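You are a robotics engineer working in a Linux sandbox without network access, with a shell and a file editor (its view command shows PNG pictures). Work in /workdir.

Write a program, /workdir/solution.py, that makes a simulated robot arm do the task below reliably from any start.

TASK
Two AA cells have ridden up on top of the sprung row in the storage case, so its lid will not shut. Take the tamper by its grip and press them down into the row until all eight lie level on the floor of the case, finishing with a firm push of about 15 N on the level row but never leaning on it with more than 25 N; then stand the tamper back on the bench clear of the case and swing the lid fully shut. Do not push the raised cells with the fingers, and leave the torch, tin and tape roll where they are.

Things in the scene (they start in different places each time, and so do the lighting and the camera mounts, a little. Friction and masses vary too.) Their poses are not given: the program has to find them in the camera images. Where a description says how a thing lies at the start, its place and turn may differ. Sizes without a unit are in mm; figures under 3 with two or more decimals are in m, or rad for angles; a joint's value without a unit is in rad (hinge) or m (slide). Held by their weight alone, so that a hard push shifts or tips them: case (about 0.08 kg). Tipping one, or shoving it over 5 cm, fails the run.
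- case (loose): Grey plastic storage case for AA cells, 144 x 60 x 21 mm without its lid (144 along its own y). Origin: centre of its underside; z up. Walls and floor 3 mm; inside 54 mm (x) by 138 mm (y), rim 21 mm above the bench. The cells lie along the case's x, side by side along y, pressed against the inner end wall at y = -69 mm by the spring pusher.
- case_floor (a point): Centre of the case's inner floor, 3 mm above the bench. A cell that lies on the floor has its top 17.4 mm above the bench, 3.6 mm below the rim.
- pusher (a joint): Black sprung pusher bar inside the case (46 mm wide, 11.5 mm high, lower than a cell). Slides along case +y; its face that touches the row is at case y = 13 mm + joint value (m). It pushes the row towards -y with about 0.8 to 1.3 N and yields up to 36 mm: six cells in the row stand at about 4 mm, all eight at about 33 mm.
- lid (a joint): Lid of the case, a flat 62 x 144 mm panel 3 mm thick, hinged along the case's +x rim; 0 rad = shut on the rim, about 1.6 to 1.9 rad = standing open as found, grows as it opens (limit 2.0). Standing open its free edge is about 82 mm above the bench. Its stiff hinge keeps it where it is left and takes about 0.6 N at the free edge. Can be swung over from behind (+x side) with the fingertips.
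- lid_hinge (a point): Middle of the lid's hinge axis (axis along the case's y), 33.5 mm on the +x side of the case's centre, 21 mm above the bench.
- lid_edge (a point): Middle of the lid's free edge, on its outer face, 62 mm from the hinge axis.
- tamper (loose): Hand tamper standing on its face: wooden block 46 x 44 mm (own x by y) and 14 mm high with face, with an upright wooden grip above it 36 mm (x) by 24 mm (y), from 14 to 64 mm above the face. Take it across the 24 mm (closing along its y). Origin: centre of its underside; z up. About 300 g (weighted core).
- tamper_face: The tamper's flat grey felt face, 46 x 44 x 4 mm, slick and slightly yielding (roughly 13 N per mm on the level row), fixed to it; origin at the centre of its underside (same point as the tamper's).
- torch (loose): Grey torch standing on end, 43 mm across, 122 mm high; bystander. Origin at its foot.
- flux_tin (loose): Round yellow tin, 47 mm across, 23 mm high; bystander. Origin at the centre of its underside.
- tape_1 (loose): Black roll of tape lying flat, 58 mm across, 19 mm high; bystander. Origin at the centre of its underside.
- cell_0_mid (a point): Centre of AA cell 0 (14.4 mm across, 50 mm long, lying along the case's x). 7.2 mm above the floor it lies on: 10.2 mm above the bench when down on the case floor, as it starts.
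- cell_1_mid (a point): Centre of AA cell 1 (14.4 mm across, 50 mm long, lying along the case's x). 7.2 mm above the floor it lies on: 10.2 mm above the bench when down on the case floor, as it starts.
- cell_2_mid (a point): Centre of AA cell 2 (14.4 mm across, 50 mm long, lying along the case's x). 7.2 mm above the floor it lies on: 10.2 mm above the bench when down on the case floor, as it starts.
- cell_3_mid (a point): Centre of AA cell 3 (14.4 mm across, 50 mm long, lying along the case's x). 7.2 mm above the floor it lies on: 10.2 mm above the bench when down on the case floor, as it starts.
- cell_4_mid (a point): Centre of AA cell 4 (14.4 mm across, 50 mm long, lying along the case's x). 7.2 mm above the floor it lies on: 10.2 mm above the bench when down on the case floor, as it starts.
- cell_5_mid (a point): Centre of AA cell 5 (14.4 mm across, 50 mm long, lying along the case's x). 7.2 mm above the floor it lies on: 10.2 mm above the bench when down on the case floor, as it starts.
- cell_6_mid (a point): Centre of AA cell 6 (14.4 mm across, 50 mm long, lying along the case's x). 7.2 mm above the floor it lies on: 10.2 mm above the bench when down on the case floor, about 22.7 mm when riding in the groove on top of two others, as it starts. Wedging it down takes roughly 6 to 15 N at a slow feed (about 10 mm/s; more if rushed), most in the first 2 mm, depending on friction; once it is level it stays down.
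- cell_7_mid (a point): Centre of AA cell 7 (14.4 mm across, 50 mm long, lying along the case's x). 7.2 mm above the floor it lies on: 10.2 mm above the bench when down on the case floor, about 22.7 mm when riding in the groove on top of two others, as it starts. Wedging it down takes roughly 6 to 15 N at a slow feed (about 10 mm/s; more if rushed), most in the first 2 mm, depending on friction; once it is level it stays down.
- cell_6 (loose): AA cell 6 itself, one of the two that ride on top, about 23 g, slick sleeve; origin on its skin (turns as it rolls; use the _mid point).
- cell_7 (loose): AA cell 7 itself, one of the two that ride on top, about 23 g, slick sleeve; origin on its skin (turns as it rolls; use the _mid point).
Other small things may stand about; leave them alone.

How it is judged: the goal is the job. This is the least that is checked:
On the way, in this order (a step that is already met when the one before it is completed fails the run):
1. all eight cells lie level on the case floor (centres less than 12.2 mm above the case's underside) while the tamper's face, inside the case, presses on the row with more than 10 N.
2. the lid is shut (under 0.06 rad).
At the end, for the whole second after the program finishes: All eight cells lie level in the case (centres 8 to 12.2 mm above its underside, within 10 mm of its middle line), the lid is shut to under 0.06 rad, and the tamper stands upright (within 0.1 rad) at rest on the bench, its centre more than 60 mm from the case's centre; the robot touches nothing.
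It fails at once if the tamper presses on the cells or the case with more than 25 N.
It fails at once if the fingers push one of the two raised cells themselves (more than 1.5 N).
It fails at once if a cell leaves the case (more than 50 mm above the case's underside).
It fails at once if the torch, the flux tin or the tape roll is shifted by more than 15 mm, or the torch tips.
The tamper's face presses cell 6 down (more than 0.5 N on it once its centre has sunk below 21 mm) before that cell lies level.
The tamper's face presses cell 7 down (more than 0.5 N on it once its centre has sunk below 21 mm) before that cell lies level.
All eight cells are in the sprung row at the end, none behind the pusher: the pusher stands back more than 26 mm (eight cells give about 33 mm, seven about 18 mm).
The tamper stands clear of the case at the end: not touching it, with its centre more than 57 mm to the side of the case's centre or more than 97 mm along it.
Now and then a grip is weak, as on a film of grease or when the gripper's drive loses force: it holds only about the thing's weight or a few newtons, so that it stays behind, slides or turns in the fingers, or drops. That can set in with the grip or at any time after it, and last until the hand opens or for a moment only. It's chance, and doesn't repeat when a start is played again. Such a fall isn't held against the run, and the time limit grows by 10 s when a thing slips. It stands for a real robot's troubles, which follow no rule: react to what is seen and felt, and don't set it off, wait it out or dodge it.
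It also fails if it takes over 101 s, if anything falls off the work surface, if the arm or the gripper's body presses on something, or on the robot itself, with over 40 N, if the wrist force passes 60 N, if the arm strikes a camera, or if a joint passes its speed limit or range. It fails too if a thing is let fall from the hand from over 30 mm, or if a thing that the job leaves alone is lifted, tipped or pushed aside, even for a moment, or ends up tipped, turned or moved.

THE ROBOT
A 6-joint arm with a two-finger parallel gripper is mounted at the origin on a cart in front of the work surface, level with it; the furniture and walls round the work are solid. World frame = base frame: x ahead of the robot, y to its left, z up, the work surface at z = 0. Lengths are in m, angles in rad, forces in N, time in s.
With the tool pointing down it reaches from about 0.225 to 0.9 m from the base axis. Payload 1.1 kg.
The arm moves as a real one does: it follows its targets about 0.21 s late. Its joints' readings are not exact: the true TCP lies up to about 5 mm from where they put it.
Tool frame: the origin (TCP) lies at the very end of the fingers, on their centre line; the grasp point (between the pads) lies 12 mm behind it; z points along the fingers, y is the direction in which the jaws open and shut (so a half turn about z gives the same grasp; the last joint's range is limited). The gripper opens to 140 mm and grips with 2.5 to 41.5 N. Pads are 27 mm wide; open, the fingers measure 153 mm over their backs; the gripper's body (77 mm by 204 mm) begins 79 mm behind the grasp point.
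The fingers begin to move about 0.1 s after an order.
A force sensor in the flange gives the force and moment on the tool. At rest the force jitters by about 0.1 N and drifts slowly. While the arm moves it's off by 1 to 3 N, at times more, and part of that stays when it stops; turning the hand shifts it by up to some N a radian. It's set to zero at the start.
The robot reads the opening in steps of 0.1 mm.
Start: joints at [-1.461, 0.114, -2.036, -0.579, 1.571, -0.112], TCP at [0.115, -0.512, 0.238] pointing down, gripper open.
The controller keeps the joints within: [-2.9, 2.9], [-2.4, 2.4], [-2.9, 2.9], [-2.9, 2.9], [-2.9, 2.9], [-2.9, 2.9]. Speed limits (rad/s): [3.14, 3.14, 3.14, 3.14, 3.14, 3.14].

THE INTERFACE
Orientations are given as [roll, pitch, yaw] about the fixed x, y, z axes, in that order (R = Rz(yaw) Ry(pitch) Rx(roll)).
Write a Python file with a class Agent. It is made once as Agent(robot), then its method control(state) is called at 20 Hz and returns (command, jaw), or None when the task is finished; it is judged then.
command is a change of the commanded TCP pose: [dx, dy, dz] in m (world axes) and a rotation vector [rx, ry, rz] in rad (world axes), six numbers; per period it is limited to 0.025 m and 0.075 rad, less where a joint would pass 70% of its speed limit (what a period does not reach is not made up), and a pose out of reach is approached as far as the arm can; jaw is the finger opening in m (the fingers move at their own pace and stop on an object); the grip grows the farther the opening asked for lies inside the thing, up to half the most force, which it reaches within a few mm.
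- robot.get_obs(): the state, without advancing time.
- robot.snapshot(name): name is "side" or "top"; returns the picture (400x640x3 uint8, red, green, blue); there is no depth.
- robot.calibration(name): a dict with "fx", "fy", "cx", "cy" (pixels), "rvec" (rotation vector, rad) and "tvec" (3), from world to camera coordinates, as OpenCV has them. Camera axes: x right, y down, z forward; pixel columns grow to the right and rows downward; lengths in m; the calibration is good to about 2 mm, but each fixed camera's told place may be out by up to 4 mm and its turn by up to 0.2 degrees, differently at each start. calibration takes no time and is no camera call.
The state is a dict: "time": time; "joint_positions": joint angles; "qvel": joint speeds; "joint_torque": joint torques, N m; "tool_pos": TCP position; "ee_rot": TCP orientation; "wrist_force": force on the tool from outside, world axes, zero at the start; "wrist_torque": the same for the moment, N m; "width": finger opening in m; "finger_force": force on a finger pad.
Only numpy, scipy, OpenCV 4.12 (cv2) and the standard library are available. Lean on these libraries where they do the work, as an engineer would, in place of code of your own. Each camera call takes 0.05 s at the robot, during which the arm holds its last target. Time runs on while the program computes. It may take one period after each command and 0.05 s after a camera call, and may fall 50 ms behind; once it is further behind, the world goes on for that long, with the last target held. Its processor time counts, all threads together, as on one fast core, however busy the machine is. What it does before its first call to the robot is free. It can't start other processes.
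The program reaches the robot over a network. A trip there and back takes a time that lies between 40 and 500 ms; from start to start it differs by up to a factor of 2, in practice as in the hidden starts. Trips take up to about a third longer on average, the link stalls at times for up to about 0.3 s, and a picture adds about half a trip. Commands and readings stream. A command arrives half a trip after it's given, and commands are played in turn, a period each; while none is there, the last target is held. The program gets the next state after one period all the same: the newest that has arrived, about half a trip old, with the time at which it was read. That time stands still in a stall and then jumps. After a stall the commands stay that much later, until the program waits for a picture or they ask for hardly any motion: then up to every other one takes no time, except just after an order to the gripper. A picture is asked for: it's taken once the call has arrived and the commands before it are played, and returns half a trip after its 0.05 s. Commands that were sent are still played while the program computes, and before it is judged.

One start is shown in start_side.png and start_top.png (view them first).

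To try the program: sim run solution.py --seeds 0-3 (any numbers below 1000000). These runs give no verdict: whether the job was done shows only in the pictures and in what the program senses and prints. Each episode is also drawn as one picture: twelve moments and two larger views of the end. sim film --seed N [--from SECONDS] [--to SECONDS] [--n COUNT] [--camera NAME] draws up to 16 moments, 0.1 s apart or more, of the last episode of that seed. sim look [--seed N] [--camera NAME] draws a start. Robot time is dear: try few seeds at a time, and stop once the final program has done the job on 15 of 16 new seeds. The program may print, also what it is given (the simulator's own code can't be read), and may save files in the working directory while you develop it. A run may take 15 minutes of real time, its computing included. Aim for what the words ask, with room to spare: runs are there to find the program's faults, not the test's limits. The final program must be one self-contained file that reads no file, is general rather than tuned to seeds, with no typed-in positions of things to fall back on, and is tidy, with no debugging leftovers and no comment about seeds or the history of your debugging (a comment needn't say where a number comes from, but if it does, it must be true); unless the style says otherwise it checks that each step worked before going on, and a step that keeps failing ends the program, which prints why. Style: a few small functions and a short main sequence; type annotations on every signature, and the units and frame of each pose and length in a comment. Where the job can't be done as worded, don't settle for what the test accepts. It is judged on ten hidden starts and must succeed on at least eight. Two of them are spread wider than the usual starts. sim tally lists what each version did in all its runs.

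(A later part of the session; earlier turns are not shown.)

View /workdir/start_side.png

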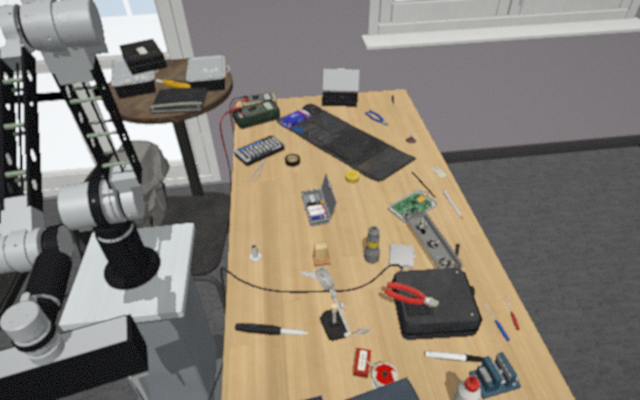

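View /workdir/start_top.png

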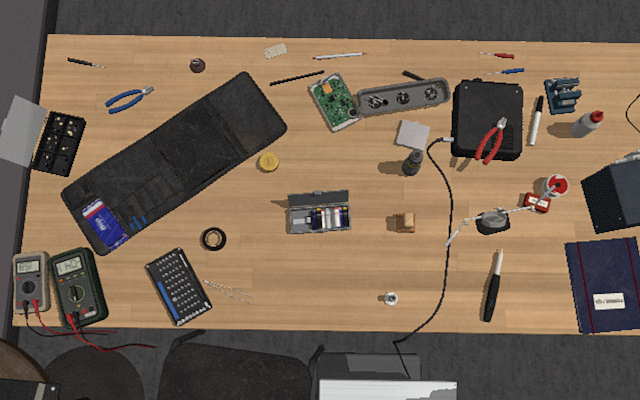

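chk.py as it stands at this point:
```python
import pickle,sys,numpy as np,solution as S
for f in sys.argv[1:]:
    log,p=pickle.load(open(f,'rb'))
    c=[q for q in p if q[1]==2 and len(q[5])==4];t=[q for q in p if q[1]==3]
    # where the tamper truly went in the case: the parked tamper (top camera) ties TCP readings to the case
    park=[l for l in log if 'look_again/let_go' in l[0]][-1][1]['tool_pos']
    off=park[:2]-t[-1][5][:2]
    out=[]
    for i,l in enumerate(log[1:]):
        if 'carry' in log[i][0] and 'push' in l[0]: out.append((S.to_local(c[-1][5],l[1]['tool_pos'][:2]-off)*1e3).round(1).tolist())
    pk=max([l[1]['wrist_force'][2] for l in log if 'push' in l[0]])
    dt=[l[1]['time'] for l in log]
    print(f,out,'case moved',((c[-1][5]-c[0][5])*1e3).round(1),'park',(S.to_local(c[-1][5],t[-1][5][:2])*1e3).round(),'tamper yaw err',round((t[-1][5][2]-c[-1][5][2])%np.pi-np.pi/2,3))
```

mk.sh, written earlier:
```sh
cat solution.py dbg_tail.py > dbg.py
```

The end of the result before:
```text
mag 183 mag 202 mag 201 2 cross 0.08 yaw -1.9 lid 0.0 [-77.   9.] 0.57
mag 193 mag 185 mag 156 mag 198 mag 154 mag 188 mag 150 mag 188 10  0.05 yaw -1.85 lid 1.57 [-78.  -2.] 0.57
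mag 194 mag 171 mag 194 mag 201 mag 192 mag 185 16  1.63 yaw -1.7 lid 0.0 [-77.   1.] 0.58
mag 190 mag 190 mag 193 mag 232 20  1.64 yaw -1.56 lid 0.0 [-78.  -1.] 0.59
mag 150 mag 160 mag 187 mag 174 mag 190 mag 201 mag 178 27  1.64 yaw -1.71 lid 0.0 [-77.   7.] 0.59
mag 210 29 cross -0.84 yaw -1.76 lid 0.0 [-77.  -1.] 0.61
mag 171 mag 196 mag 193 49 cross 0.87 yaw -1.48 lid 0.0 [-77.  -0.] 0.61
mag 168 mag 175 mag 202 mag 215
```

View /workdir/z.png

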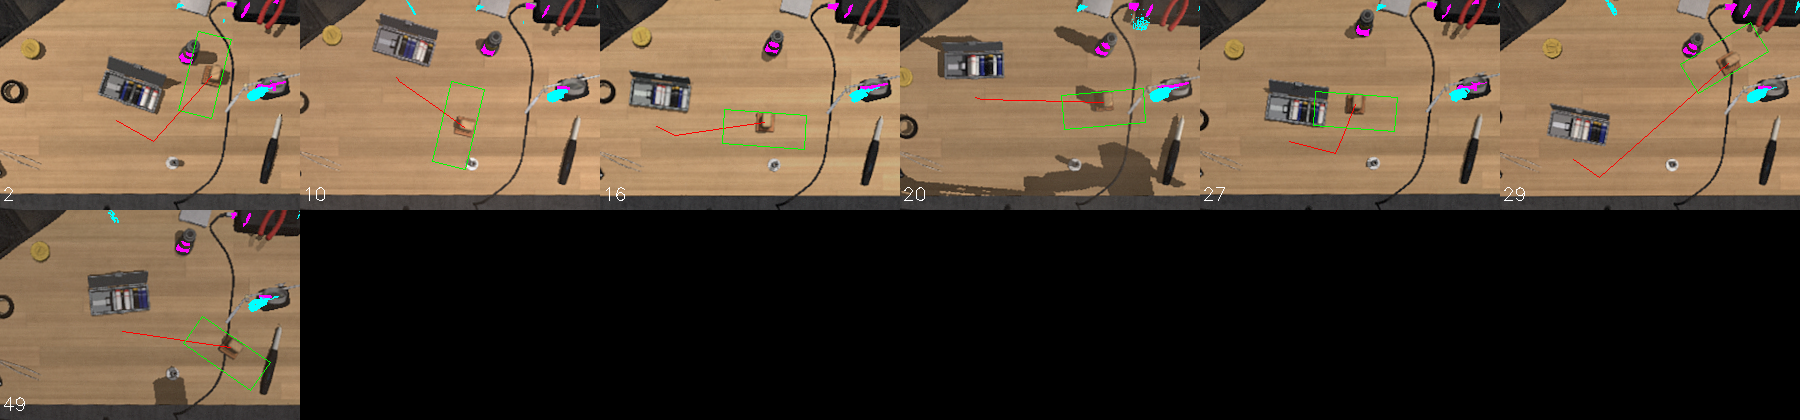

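```bash
cd /workdir; sh mk.sh; rm data/run_*; for s in 49 29 10; do sim run dbg.py --seeds $s | grep -v fit; done; python chk.py data/run_*; cat > fchk.py <<'E'
import pickle,sys,numpy as np
for f in sys.argv[1:]:
  log,p=pickle.load(open(f,'rb'))
  for k in ('take_tamper','fetch_tamper/move','shut_lid/follow','shut_lid/move'):
    F=np.array([l[1]['wrist_force'] for l in log if k in l[0]]);d=np.abs(F[6:]-F[:-6]).max(0);print(k,d.round(1),end=' | ')
  print('qmax',np.abs([l[1]['joint_positions'] for l in log]).max(0).round(2))
E
python fchk.py data/run_*
```

```text
seed 49: ran (66.52 s, 1.23 s of it while the program computed)
  peaks (forces smoothed over 0.04 s; joint_speed as a share of its limit): {'wrist_N': 14.59, 'joint_speed': 0.42}
  printed:
    Pushed with 12.0 N, -0.7 mm from the level row
    Pushed with 15.0 N, -0.8 mm from the level row
    Lid pressed -0.7 mm from its shut height
    Done: cells level, tamper parked, lid shut
    bench_z -1.1 offset [-4.7 -6.6]
seed 49 drawn, picture: /workdir/pics/film_66_49.png
1 run
seed 29: ran (71.61 s, 1.21 s of it while the program computed)
  peaks (forces smoothed over 0.04 s; joint_speed as a share of its limit): {'wrist_N': 19.98, 'joint_speed': 0.59}
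  printed:
    Pushed with 13.0 N, -0.7 mm from the level row
    Pushed with 16.3 N, -0.7 mm from the level row
    Lid pressed -0.6 mm from its shut height
    Done: cells level, tamper parked, lid shut
    bench_z -1.0 offset [-1.2 -9.3]
seed 29 drawn, picture: /workdir/pics/film_67_29.png
1 run
seed 10: ran (62.68 s, 1.18 s of it while the program computed)
  peaks (forces smoothed over 0.04 s; joint_speed as a share of its limit): {'wrist_N': 12.05, 'joint_speed': 0.61}
  printed:
    Pushed with 9.4 N, -0.6 mm from the level row
    Pushed with 14.7 N, -0.6 mm from the level row
    Lid pressed -0.6 mm from its shut height
    Done: cells level, tamper parked, lid shut
    bench_z -1.5 offset [ -0.5 -10.8]
seed 10 drawn, picture: /workdir/pics/film_68_10.png
1 run
data/run_426.pkl [[-1.0, 5.6], [-0.2, -35.6]] case moved [ 0.  -0.  -0.3 -1.3] park [-77.  -1.] tamper yaw err 0.003
data/run_521.pkl [[-0.4, 6.1], [0.2, -35.0]] case moved [-0.   0.1  0.2 -0.3] park [-77.  -0.] tamper yaw err -0.009
data/run_630.pkl [[-1.9, 3.7], [-1.2, -37.5]] case moved [-0.   0.   0.2  0.6] park [-78.  -7.] tamper yaw err -0.009
take_tamper [ 9.5 13.1  4.1] | fetch_tamper/move [4.9 4.  6.5] | shut_lid/follow [1.6 1.2 1.7] | shut_lid/move [ 4.6  3.6 17.4] | qmax [1.46 0.62 2.67 1.46 1.57 2.32]
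take_tamper [3.4 1.6 3.1] | fetch_tamper/move [2.1 1.3 3.7] | shut_lid/follow [1.5 1.3 2.1] | shut_lid/move [ 5.6  2.3 14.1] | qmax [1.46 0.58 2.48 1.39 1.57 1.66]
take_tamper [2.1 2.  3. ] | fetch_tamper/move [1.4 1.4 3.1] | shut_lid/follow [1.4 0.9 1.5] | shut_lid/move [ 4.8  4.6 11.4] | qmax [1.46 0.73 2.47 1.33 1.57 2.09]
```

```bash
cd /workdir; python - <<'E'
import pickle,numpy as np
log,p=pickle.load(open('data/run_426.pkl','rb'))
for l in log[::3]:
    if 'take_tamper' in l[0] and ('follow' in l[0] or 'settle' in l[0]): print(round(l[1]['time'],2),(l[1]['tool_pos']*1e3).round(),round(l[1]['ee_rot'][2],2),l[1]['wrist_force'].round(1),round(l[1]['width']*1e3),round(l[1]['finger_force'],1))
E
```

```bash
cd /workdir; sed -n '/^# -* the arm/,$p' solution.py
```

```text
0.0 [ 115. -511.  238.] -1.35 [0. 0. 0.] 140 0.0
1.38 [ 115. -511.  238.] -1.35 [-0.   0.1  0.1] 140 0.0
1.52 [ 115. -511.  238.] -1.35 [ 0.1 -0.1 -0.2] 140 0.0
1.69 [ 118. -510.  238.] -1.36 [-0.6 -0.9 -0. ] 118 0.0
1.82 [ 127. -503.  237.] -1.38 [-0.1 -0.3  1.2] 91 0.0
1.99 [ 152. -484.  236.] -1.45 [ 0.1 -0.8  0.1] 62 0.0
2.12 [ 179. -464.  234.] -1.52 [ 1.  -1.5 -1.2] 60 0.0
2.29 [ 227. -428.  230.] -1.64 [ 2.  -3.1 -0.8] 60 0.0
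2.39 [ 258. -405.  228.] -1.72 [ 1.2 -2.9 -0.2] 60 0.0
2.6 [ 329. -351.  222.] -1.91 [ 2.5 -4.   1.3] 60 0.0
2.75 [ 377. -312.  218.] -2.04 [ 0.8 -3.6 -1.9] 60 0.0
2.84 [ 409. -289.  216.] -2.12 [ 1.4 -5.4 -0.4] 60 0.0
3.05 [ 477. -236.  210.] -2.3 [-0.4 -6.8  0.1] 60 0.0
3.19 [ 517. -205.  207.] -2.41 [ 0.9 -7.   0.1] 60 0.0
3.34 [ 551. -178.  204.] -2.49 [ 1.3 -7.3 -0.3] 60 0.0
3.5 [ 574. -159.  202.] -2.56 [-0.  -8.1  0.1] 60 0.0
3.62 [ 583. -152.  201.] -2.58 [ 0.4 -7.8  1.3] 60 0.0
3.77 [ 589. -149.  192.] -2.59 [ 0.8 -7.4  1. ] 60 0.0
3.94 [ 590. -149.  159.] -2.6 [ 0.7 -8.5 -0.6] 60 0.0
4.06 [ 590. -149.  129.] -2.6 [ 1.6 -7.3 -0.3] 60 0.0
4.23 [ 589. -148.   94.] -2.6 [ 0.8 -8.  -0.4] 60 0.0
4.39 [ 589. -148.   84.] -2.6 [ 0.8 -7.9  0.4] 60 0.0
4.55 [ 590. -148.   83.] -2.6 [ 0.3 -7.6  0.1] 60 0.0
4.68 [ 589. -148.   82.] -2.6 [ 0.3 -8.1 -0. ] 60 0.0
4.85 [ 589. -148.   81.] -2.6 [ 0.5 -8.   0.3] 60 0.0
4.98 [ 589. -148.   81.] -2.6 [ 0.6 -8.2  0.4] 60 0.0
5.12 [ 589. -148.   81.] -2.6 [ 0.6 -8.2  0.4] 60 0.0
5.28 [ 589. -148.   79.] -2.6 [ 0.7 -7.9  0.1] 60 0.0
5.44 [ 589. -148.   71.] -2.6 [ 0.8 -7.5 -0.2] 60 0.0
5.57 [ 589. -148.   63.] -2.6 [ 1.3 -8.4  0.1] 60 0.0
5.7 [ 589. -148.   54.] -2.6 [ 0.5 -7.9  0.4] 60 0.0
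5.88 [ 589. -148.   45.] -2.6 [ 0.6 -8.  -0.1] 60 0.0
6.03 [ 589. -148.   42.] -2.6 [ 0.9 -7.6  0.3] 60 0.0
16.51 [350. 239.  85.] -0.19 [-7.1  3.2 -0.1] 60 0.0
16.7 [350. 239.  85.] -0.19 [-6.9  2.6 -0.1] 60 0.0
16.85 [350. 239.  86.] -0.19 [-6.8  2.4 -0. ] 60 0.0
16.99 [350. 239.  86.] -0.2 [-6.5  2.9  0.4] 60 0.0
17.14 [350. 239.  86.] -0.25 [-6.3  2.6 -0.6] 60 0.0
17.3 [350. 239.  86.] -0.35 [-5.2  2.9 -0.4] 60 0.0
17.41 [350. 239.  86.] -0.44 [-5.8  2.3 -1.1] 60 0.0
17.59 [350. 239.  86.] -0.64 [-3.9  2.3 -0.7] 60 0.0
17.74 [350. 239.  86.] -0.82 [-2.8  2.2 -0.1] 60 0.0
17.86 [350. 239.  86.] -0.97 [-2.1  1.4 -0.4] 60 0.0
18.01 [350. 239.  86.] -1.16 [-0.3  1.3  0.4] 60 0.0
18.17 [350. 239.  86.] -1.35 [-0.1  0.1 -0.1] 60 0.0
18.33 [350. 239.  86.] -1.52 [ 0.7 -0.5 -0.9] 60 0.0
18.5 [350. 239.  86.] -1.65 [ 0.9 -1.3 -0.6] 60 0.0
18.65 [350. 239.  86.] -1.72 [ 1.5 -2.3  0. ] 60 0.0
18.79 [350. 239.  86.] -1.74 [ 1.2 -2.6 -0.3] 60 0.0
18.95 [351. 240.  84.] -1.75 [ 1.5 -2.3  0.7] 60 0.0
19.08 [350. 239.  82.] -1.76 [ 1.4 -1.5  0.6] 60 0.0
19.22 [350. 239.  81.] -1.76 [ 1.6 -1.9  0.9] 60 0.0
19.4 [350. 239.  81.] -1.76 [ 1.6 -1.8  0.9] 60 0.0
19.55 [350. 239.  81.] -1.76 [ 1.6 -2.1  0.9] 60 0.0
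19.7 [350. 239.  80.] -1.76 [ 1.3 -2.5  0.7] 60 0.0
19.84 [350. 239.  75.] -1.76 [ 1.4 -2.1  0.5] 60 0.0
19.96 [350. 239.  70.] -1.76 [ 0.9 -3.2  0.6] 60 0.0
20.14 [350. 239.  58.] -1.76 [ 0.2 -2.8  0.1] 60 0.0
20.3 [350. 239.  48.] -1.76 [ 1.4 -2.7  0.3] 60 0.0
20.43 [350. 239.  43.] -1.76 [ 1.4 -2.2  0.9] 60 0.0
20.6 [350. 239.  41.] -1.76 [ 1.5 -2.4  0.7] 60 0.0
```

```text
# ---------------------------------------------------------------- the arm

class Arm:
    """Motions of the downward-pointing tool. Targets are TCP (x, y, z in m, yaw in rad), world."""

    def __init__(self, state: dict[str, Any]) -> None:
        self.state = state
        self.fresh = True                  # the last reading is newer than the one before
        self.target = np.r_[state["tool_pos"], state["ee_rot"][2]]
        self.jaw = OPEN

    def update(self, state: dict[str, Any]) -> None:
        self.fresh = state["time"] > self.state["time"]
        self.state = state

    @property
    def tcp(self) -> Array:
        """Measured TCP, world m."""
        return np.asarray(self.state["tool_pos"])

    @property
    def lift(self) -> float:
        """Upward force on the tool, N, including the sensor's drift."""
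        return float(self.state["wrist_force"][2])

    def step(self, change: Any = (0, 0, 0, 0)) -> Array:
        self.target = self.target + change
        return np.asarray(change, float)

    def wait(self, seconds: float, done: Callable[[], bool] = bool) -> Steps:
        """Hold still for that long by the robot's clock, or until done()."""
        end = self.state["time"] + seconds
        while self.state["time"] < end and not done():
            yield self.step()

    def settle(self) -> Steps:
        """Wait for the arm to come to rest at its target."""
        def error() -> float:
            return float(np.linalg.norm(self.tcp - self.target[:3]))
        yield from self.wait(0.3)
        yield from self.wait(1.2, lambda: error() < 0.002 and np.abs(self.state["qvel"]).max() < 0.015)
        if error() > 0.01:
            raise Failure("the arm does not reach its target")

    def follow(self, targets: Any, speed: float, alarm: Callable[[], bool] = bool) -> Steps:
        """Run smoothly through the targets at a mean speed (m/s); False if alarm() stopped it."""
        path = np.vstack([self.target, targets])
        legs = np.diff(path, axis=0)
        times = np.r_[0, np.cumsum(np.maximum(np.linalg.norm(legs[:, :3], axis=1) / speed,
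                                              np.abs(legs[:, 3]) / 0.85) + 1e-6)]
        count = int(max(times[-1], 0.3) / PERIOD) + 1
        for t in times[-1] * (1 - np.cos(np.linspace(0, np.pi, count + 1)[1:])) / 2:
            if alarm():
                return False
            yield self.step([np.interp(t, times, axis) for axis in path.T] - self.target)
        return True

    def move(self, targets: Any, speed: float) -> Steps:
        """Run through the targets at a mean speed (m/s) and come to rest."""
        yield from self.follow(targets, speed)
        yield from self.settle()

    def at_height(self, z: float) -> Array:
        """The present target at another world height z (m)."""
        return np.r_[self.target[:2], z, self.target[3]]

    def feed(self, force: float, speed: float, floor: float, zero: float) -> Steps:
        """Go down at up to speed (m/s), slowing as the load (N above zero) nears force.
        True once it is reached, False if the TCP gets to the world height floor (m) first."""
        end, loaded = self.state["time"] + 15, 0
        while loaded < 2:
            if self.tcp[2] < floor or self.state["time"] > end:
                return False
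            load = self.lift - zero
            loaded = loaded + self.fresh if load > 0.95 * force else 0
            # Orders must not run far ahead of the readings; the arm gives about 1 mm per 4 N.
            ahead = self.tcp[2] - self.target[2] - max(load, 0) / 4000
            go = self.fresh and not loaded and ahead < 0.0035
            rate = speed * np.clip(1 - load / force, 0.15, 1) if go else 0.0
            yield self.step([0, 0, -rate * PERIOD, 0])
        return True

    def relax(self) -> Steps:
        """Take the load off whatever the hand presses on, staying in touch with it."""
        yield self.step([0, 0, max(self.tcp[2] - 0.001 - self.target[2], 0), 0])

    def touch(self, floor: float = 0.004) -> Steps:
        """Go down until something is felt, but not below floor; both that and the result are
        world heights of the TCP (m)."""
        if not (yield from self.feed(TOUCH_N, 0.0055, floor, self.lift)):
            raise Failure("nothing felt under the hand")
        yield from self.relax()
        return float(self.tcp[2])

    def set_jaw(self, opening: float) -> Steps:
        """Order an opening (m) and wait until the fingers have got there or are gripping."""
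        self.jaw = opening
        yield from self.wait(0.9, lambda: abs(self.state["width"] - opening) < 0.0015 or self.gripping())
        yield from self.wait(0.25)

    def let_go(self) -> Steps:
        """Ease the fingers open round a resting thing, first unloading their tips so as not to drag it."""
        yield self.step([0, 0, 0.0017, 0])
        yield from self.wait(0.35)
        yield from self.set_jaw(self.state["width"] + EASE)

    def holds(self) -> bool:
        """Whether the closing fingers have stopped on the tamper's grip, 24 by 36 mm."""
        return self.jaw == TIGHT and 0.021 < self.state["width"] < 0.039

    def gripping(self) -> bool:
        """Whether they hold it with their full force, which is about 20.7 N."""
        return self.holds() and self.state["finger_force"] > 19.3


# ---------------------------------------------------------------- the job

class Agent:
    """Runs the job as one sequence that yields a command per period."""

    def __init__(self, robot: Any) -> None:
        self.robot = robot
        self.arm = Arm(robot.get_obs())
        self.scene: Scene
        self.bench_z = 0.0             # TCP height that the arm reads with its tips on the bench, m
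        self.offset = np.zeros(2)      # TCP xy as read, less the held tamper's by the side camera, m
        self.hand_offset: Array | None = None    # the same for the fingers, once measured
        self.stations = list(STATIONS)  # those still to be tamped, case y, m
        self.sequence = self.main()

    def control(self, state: dict[str, Any]) -> tuple[list[float], float] | None:
        self.arm.update(state)
        try:
            dx, dy, dz, turn = next(self.sequence)
        except StopIteration:
            return None
        except Failure as failure:
            print(f"Stopped: {failure}")
            return None
        return [dx, dy, dz, 0.0, 0.0, turn], self.arm.jaw

    def main(self) -> Steps:
        self.scene = survey(self.robot)
        yield from self.retry(self.level_cells, 3)
        yield from self.retry(self.shut_lid, 2)
        print("Done: cells level, tamper parked, lid shut")

    def retry(self, stage: Callable[[], Steps], tries: int) -> Steps:
        """Run a stage; after a failure look afresh and run it again, so many times in all."""
        for _ in range(tries - 1):
            try:
                return (yield from stage())
            except Failure as failure:
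                print(f"Trying again: {failure}")
                yield from self.look_again()
        yield from stage()

    def level_cells(self) -> Steps:
        """Fetch the tamper, tamp the row, stand the tamper beside the case and check the result."""
        case = self.scene.case
        yaw = choose_yaw(case[2] + np.array([-0.5, 0.5]) * np.pi, to_world(case, [-0.077, 0, 0])[:2],
                         self.scene.overhead)
        spot = choose_spot(self.scene, yaw)
        yield from self.fetch_tamper(spot, yaw)
        yield from self.seat_tamper()
        try:
            while self.stations:
                yield from self.tamp(self.stations[0], BED_N if self.stations[1:] else FIRM_N)
                self.stations.pop(0)
        except Failure:
            if self.arm.holds():
                yield from self.park(spot)
            raise
        yield from self.park(spot)
        yield from self.look_again()
        if not row_is_full(self.scene.top, self.scene.case):
            self.stations = list(STATIONS)
            raise Failure("the row does not hold eight cells")
        if (np.abs(to_local(self.scene.case, self.scene.tamper[:2])) < (0.062, 0.102)).all():
            raise Failure("the tamper stands too near the case")

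    def look_again(self) -> Steps:
        """Let go, take the hand to the far side of the case from the side camera, and survey."""
        arm = self.arm
        if arm.holds():
            yield from arm.touch()
        yield from arm.let_go()
        yield from arm.follow(arm.at_height(max(arm.target[2], 0.13)), 0.2)
        arm.jaw = OPEN
        aside = np.array([min(self.scene.case[0], 0.5), self.scene.case[1] + 0.3])     # world xy, m
        turn = np.arctan2(*aside[::-1]) - np.arctan2(*arm.target[1::-1])
        yield from arm.move([*aside, TRAVEL_Z, arm.target[3] + turn], 0.3)
        self.scene = survey(self.robot, self.scene)

    def fetch_tamper(self, spot: Array, press_yaw: float) -> Steps:
        """Bring the tamper to the spot (world xy, m), held across its 24 mm at tool yaw press_yaw (rad).
        Where the gripper has no room for that, it is moved there crosswise and then taken anew."""
        arm, pose = self.arm, self.scene.tamper
        yield from self.take_tamper(pose, press_yaw, TRAVEL_Z)
        crosswise = arm.state["width"] > 0.03
        yaw = press_yaw if not crosswise else choose_yaw(
            sorted(press_yaw + np.array([-0.5, 0.5]) * np.pi, key=lambda yaw: abs(yaw - arm.target[3])),
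            spot, self.scene.overhead)
        goal = np.array([*spot, HIGH_GRIP_Z + 0.008, yaw])
        yield from arm.follow(arm.at_height(goal[2]), 0.03)
        yield from arm.move(plan_carry(self.scene, arm.target, goal), 0.12)
        if not arm.holds():
            raise Failure("the tamper was lost on the way")
        yield from arm.touch()
        if crosswise:
            yield from arm.let_go()
            yield from arm.follow(arm.at_height(0.085), 0.1)
            yield from arm.set_jaw(OPEN)
            yield from self.take_tamper(np.r_[spot, press_yaw], press_yaw, 0.085)

    def take_tamper(self, pose: Array, near_yaw: float, approach_z: float) -> Steps:
        """Come in at world height approach_z (m) and grip the tamper at its pose high up, if there is
        room across its 24 mm, with the tool turned as near to near_yaw (rad) as may be."""
        arm, xy = self.arm, pose[:2]
        quarters = sorted(range(-6, 7), key=lambda n: (n % 2, abs(pose[2] + n * np.pi / 2 - near_yaw)))
        yaw = choose_yaw(pose[2] + np.array(quarters) * np.pi / 2, xy, self.scene.overhead)
        yield from arm.follow([*xy, approach_z, yaw], 0.3)
        yield from arm.move([*xy, 0.08, yaw], 0.2)
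        limit = arm.lift + 6
        if not (yield from arm.follow([*xy, HIGH_GRIP_Z, yaw], 0.05, lambda: arm.lift > limit)):
            raise Failure("something is in the way of the hand")
        yield from arm.settle()
        yield from self.grip(seated=False)

    def grip(self, seated: bool = True) -> Steps:
        """Grip the resting tamper, if seated with the fingertips on its block, afresh if it feels weak."""
        arm = self.arm
        for _ in range(3):
            if seated:
                yield from arm.set_jaw(LOOSE)
                yield from arm.touch()
            yield from arm.set_jaw(TIGHT)
            if arm.gripping():
                return
            if not arm.holds():
                break
            print(f"Weak grip, {arm.state['finger_force']:.1f} N; gripping afresh")
            yield from arm.let_go()
        raise Failure("no firm hold of the tamper")

    def seat_tamper(self) -> Steps:
        """Slide the fingers down to the block of the tamper standing between them and grip it there;
        that gives the bench's height. Then see where the tamper is, by the side camera."""
        arm = self.arm
        yield from arm.set_jaw(LOOSE)
        yield from arm.move(arm.at_height(SHOULDER + 0.007), 0.04)
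        yield from self.grip()
        self.bench_z = arm.tcp[2] - SHOULDER
        self.offset, self.hand_offset = self.scene.case[:2] - self.scene.case_by_side[:2], None
        self.offset = self.hand_offset = self.offset - self.locate_tamper()

    def locate_tamper(self) -> Array:
        """World xy (m) by which the freshly gripped tamper is off from where it should be."""
        shift = self.sight_tamper([(0.005 * i, 0.005 * j) for i in range(-2, 3) for j in range(-4, 5)])
        if shift is None:
            raise Failure("the side camera does not see the tamper in the hand")
        return shift

    def sight_tamper(self, shifts: Any) -> Array | None:
        """World xy (m) by which the side camera sees the held tamper off from where it should be,
        or None if it does not see it; shifts (world xy, m) are the places to search."""
        side, tcp, yaw = View(self.robot, "side"), self.arm.tcp, self.arm.target[3]

        def model(shift: Array) -> Array:
            pose = np.r_[tcp[:2] - self.offset + shift, yaw]
            hand = pose[:2] if self.hand_offset is None else tcp[:2] - self.hand_offset
            return held_model(pose, hand, tcp[2] - self.bench_z - SHOULDER, side.eye)

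        mask = side.region(np.array([model(np.array(shift))[:2] for shift in shifts]), 3)
        shift, left = fit(side, model, HELD_WARMTH, shifts, mask, self.scene.side.warmth, tries=2)
        return shift if left < 0.6 else None

    def tamper_in_place(self) -> bool:
        """Whether the tamper is held firmly and seen where it belongs. One that has slid down seems nearer."""
        shift = self.sight_tamper([(0, -0.005 * i) for i in range(9)])
        leeway = SIGHT_ERROR + np.linalg.norm(self.offset - self.hand_offset) / 3   # fingers hide more of it
        return self.arm.gripping() and shift is not None and np.linalg.norm(shift) < leeway

    def recover(self) -> Steps:
        """Follow a slipping tamper down, let go, grip it again, hoist it and see where it now sits."""
        arm = self.arm
        for _ in range(3):
            if not arm.holds():
                raise Failure("the tamper has left the fingers")
            print("The tamper is slipping; gripping it again")
            yield from arm.touch()
            yield from arm.let_go()
            empty = arm.lift
            yield from self.grip()
            yield from arm.move(arm.at_height(self.bench_z + SHOULDER + HOVER_Z), 0.05)
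            if arm.gripping() and arm.lift < empty - LIGHTER_N:
                self.offset = self.offset - self.locate_tamper()
                return
        raise Failure("the tamper keeps slipping")

    def hoist(self) -> Steps:
        """Raise the tamper clear of the raised cells and make sure that it came along."""
        if self.arm.gripping():
            yield from self.arm.move(self.arm.at_height(self.bench_z + SHOULDER + HOVER_Z), 0.05)
        if not self.tamper_in_place():
            yield from self.recover()

    def carry(self, x: float, y: float) -> Steps:
        """Take the hoisted tamper to case (x, y) (m), stopping to look if it feels light or loose.
        False if it slipped on the way; it has then been hoisted again where it landed."""
        arm, arrived = self.arm, False
        goal = np.r_[to_world(self.scene.case_by_side, [x, y, 0])[:2] + self.offset, arm.target[2:]]
        while not arrived:
            limit = arm.lift + LIGHTER_N
            arrived = yield from arm.follow(goal, 0.04, lambda: arm.lift > limit or not arm.gripping())
            yield from arm.settle()
            if not self.tamper_in_place():
                yield from self.recover()
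                return False
        return True

    def push(self, force: float) -> Steps:
        """Wedge down what lies under the hoisted tamper and push with force (N).
        True if that force is reached at the height of the level row."""
        arm, zero = self.arm, self.arm.lift
        face = self.bench_z + SHOULDER                 # TCP height with the face on the bench, m
        if not (yield from arm.feed(WEDGE_N, 0.005, face + RIM_Z + 0.004, zero)):
            yield from arm.feed(force, 0.0035, face + LEVEL_Z - 0.005, zero)
            yield from arm.wait(0.8 if force == FIRM_N else 0.1)
        load, excess = arm.lift - zero, arm.tcp[2] - face - LEVEL_Z
        yield from arm.relax()
        print(f"Pushed with {load:.1f} N, {excess * 1000:+.1f} mm from the level row")
        return excess < (RIM_Z - LEVEL_Z) / 2 and load > force - 2.5

    def tamp(self, y: float, force: float) -> Steps:
        """Press the row level under the tamper at case y (m), ending with force (N)."""
        across = [0.0, -0.0045, 0.0045]                # case x, m: to feel for the way past the rim
        for _ in range(5):
            yield from self.hoist()
            outside = np.any(np.abs(to_local(self.scene.case, self.arm.target[:2])) > (0.04, 0.08))
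            if not (yield from self.carry(across[0], y)):
                if outside:
                    raise Failure("the slip may have moved the case")
                continue
            if (yield from self.push(force)):
                return
            stuck = self.arm.tcp[2]
            yield from self.grip()
            if self.arm.tcp[2] > stuck - 0.001:        # else it had only slid in the fingers
                across.append(across.pop(0))
        raise Failure("the row does not go level")

    def park(self, spot: Array) -> Steps:
        """Bring the held tamper to just above the bench at the spot (world xy, m)."""
        yield from self.hoist()
        for _ in range(3):
            if (yield from self.carry(*to_local(self.scene.case, spot))):
                return (yield from self.arm.move(self.arm.at_height(self.bench_z + SHOULDER + 0.005), 0.04))
        raise Failure("the tamper keeps slipping")

    def shut_lid(self) -> Steps:
        """Swing the lid over from behind with the closed fingertips and press it home."""
        arm, case = self.arm, self.scene.case
        yaw = choose_yaw(case[2] + np.array([-0.5, 0.5, 0.0]) * np.pi, case[:2], self.scene.tall)
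        tip = np.array([0.0135 if yaw == case[2] else 0.0065, 0, 0])    # TCP from the leading corner
        arc = [lid_to_case([-0.048, 0, 0.003], angle) + tip for angle in np.linspace(np.pi / 2, 0.12, 12)]
        behind = lid_to_case([-0.062, 0, 0.003], max(case[3], np.pi / 2) + 0.1)[0] + tip[0] + 0.014
        path = to_world(case, [[behind, 0, 0.14], [behind, 0, arc[0][2]], *arc])     # world, m
        path += [*(self.scene.case_by_side[:2] + self.hand_offset - case[:2]), self.bench_z]
        path = np.column_stack([path, np.full(len(path), yaw)])
        arm.jaw = 0.0
        yield from arm.move(path[0], 0.3)
        yield from arm.move(path[1], 0.12)
        zero = arm.lift
        yield from arm.follow(path[2:], 0.035, lambda: arm.lift > zero + 8)
        yield from arm.settle()
        excess = (yield from arm.touch(self.bench_z + SHUT_Z - 0.004)) - self.bench_z - SHUT_Z
        yield from arm.move(arm.at_height(0.08), 0.1)
        print(f"Lid pressed {excess * 1000:+.1f} mm from its shut height")
        if excess > 0.002:
            raise Failure("the lid does not shut")
```

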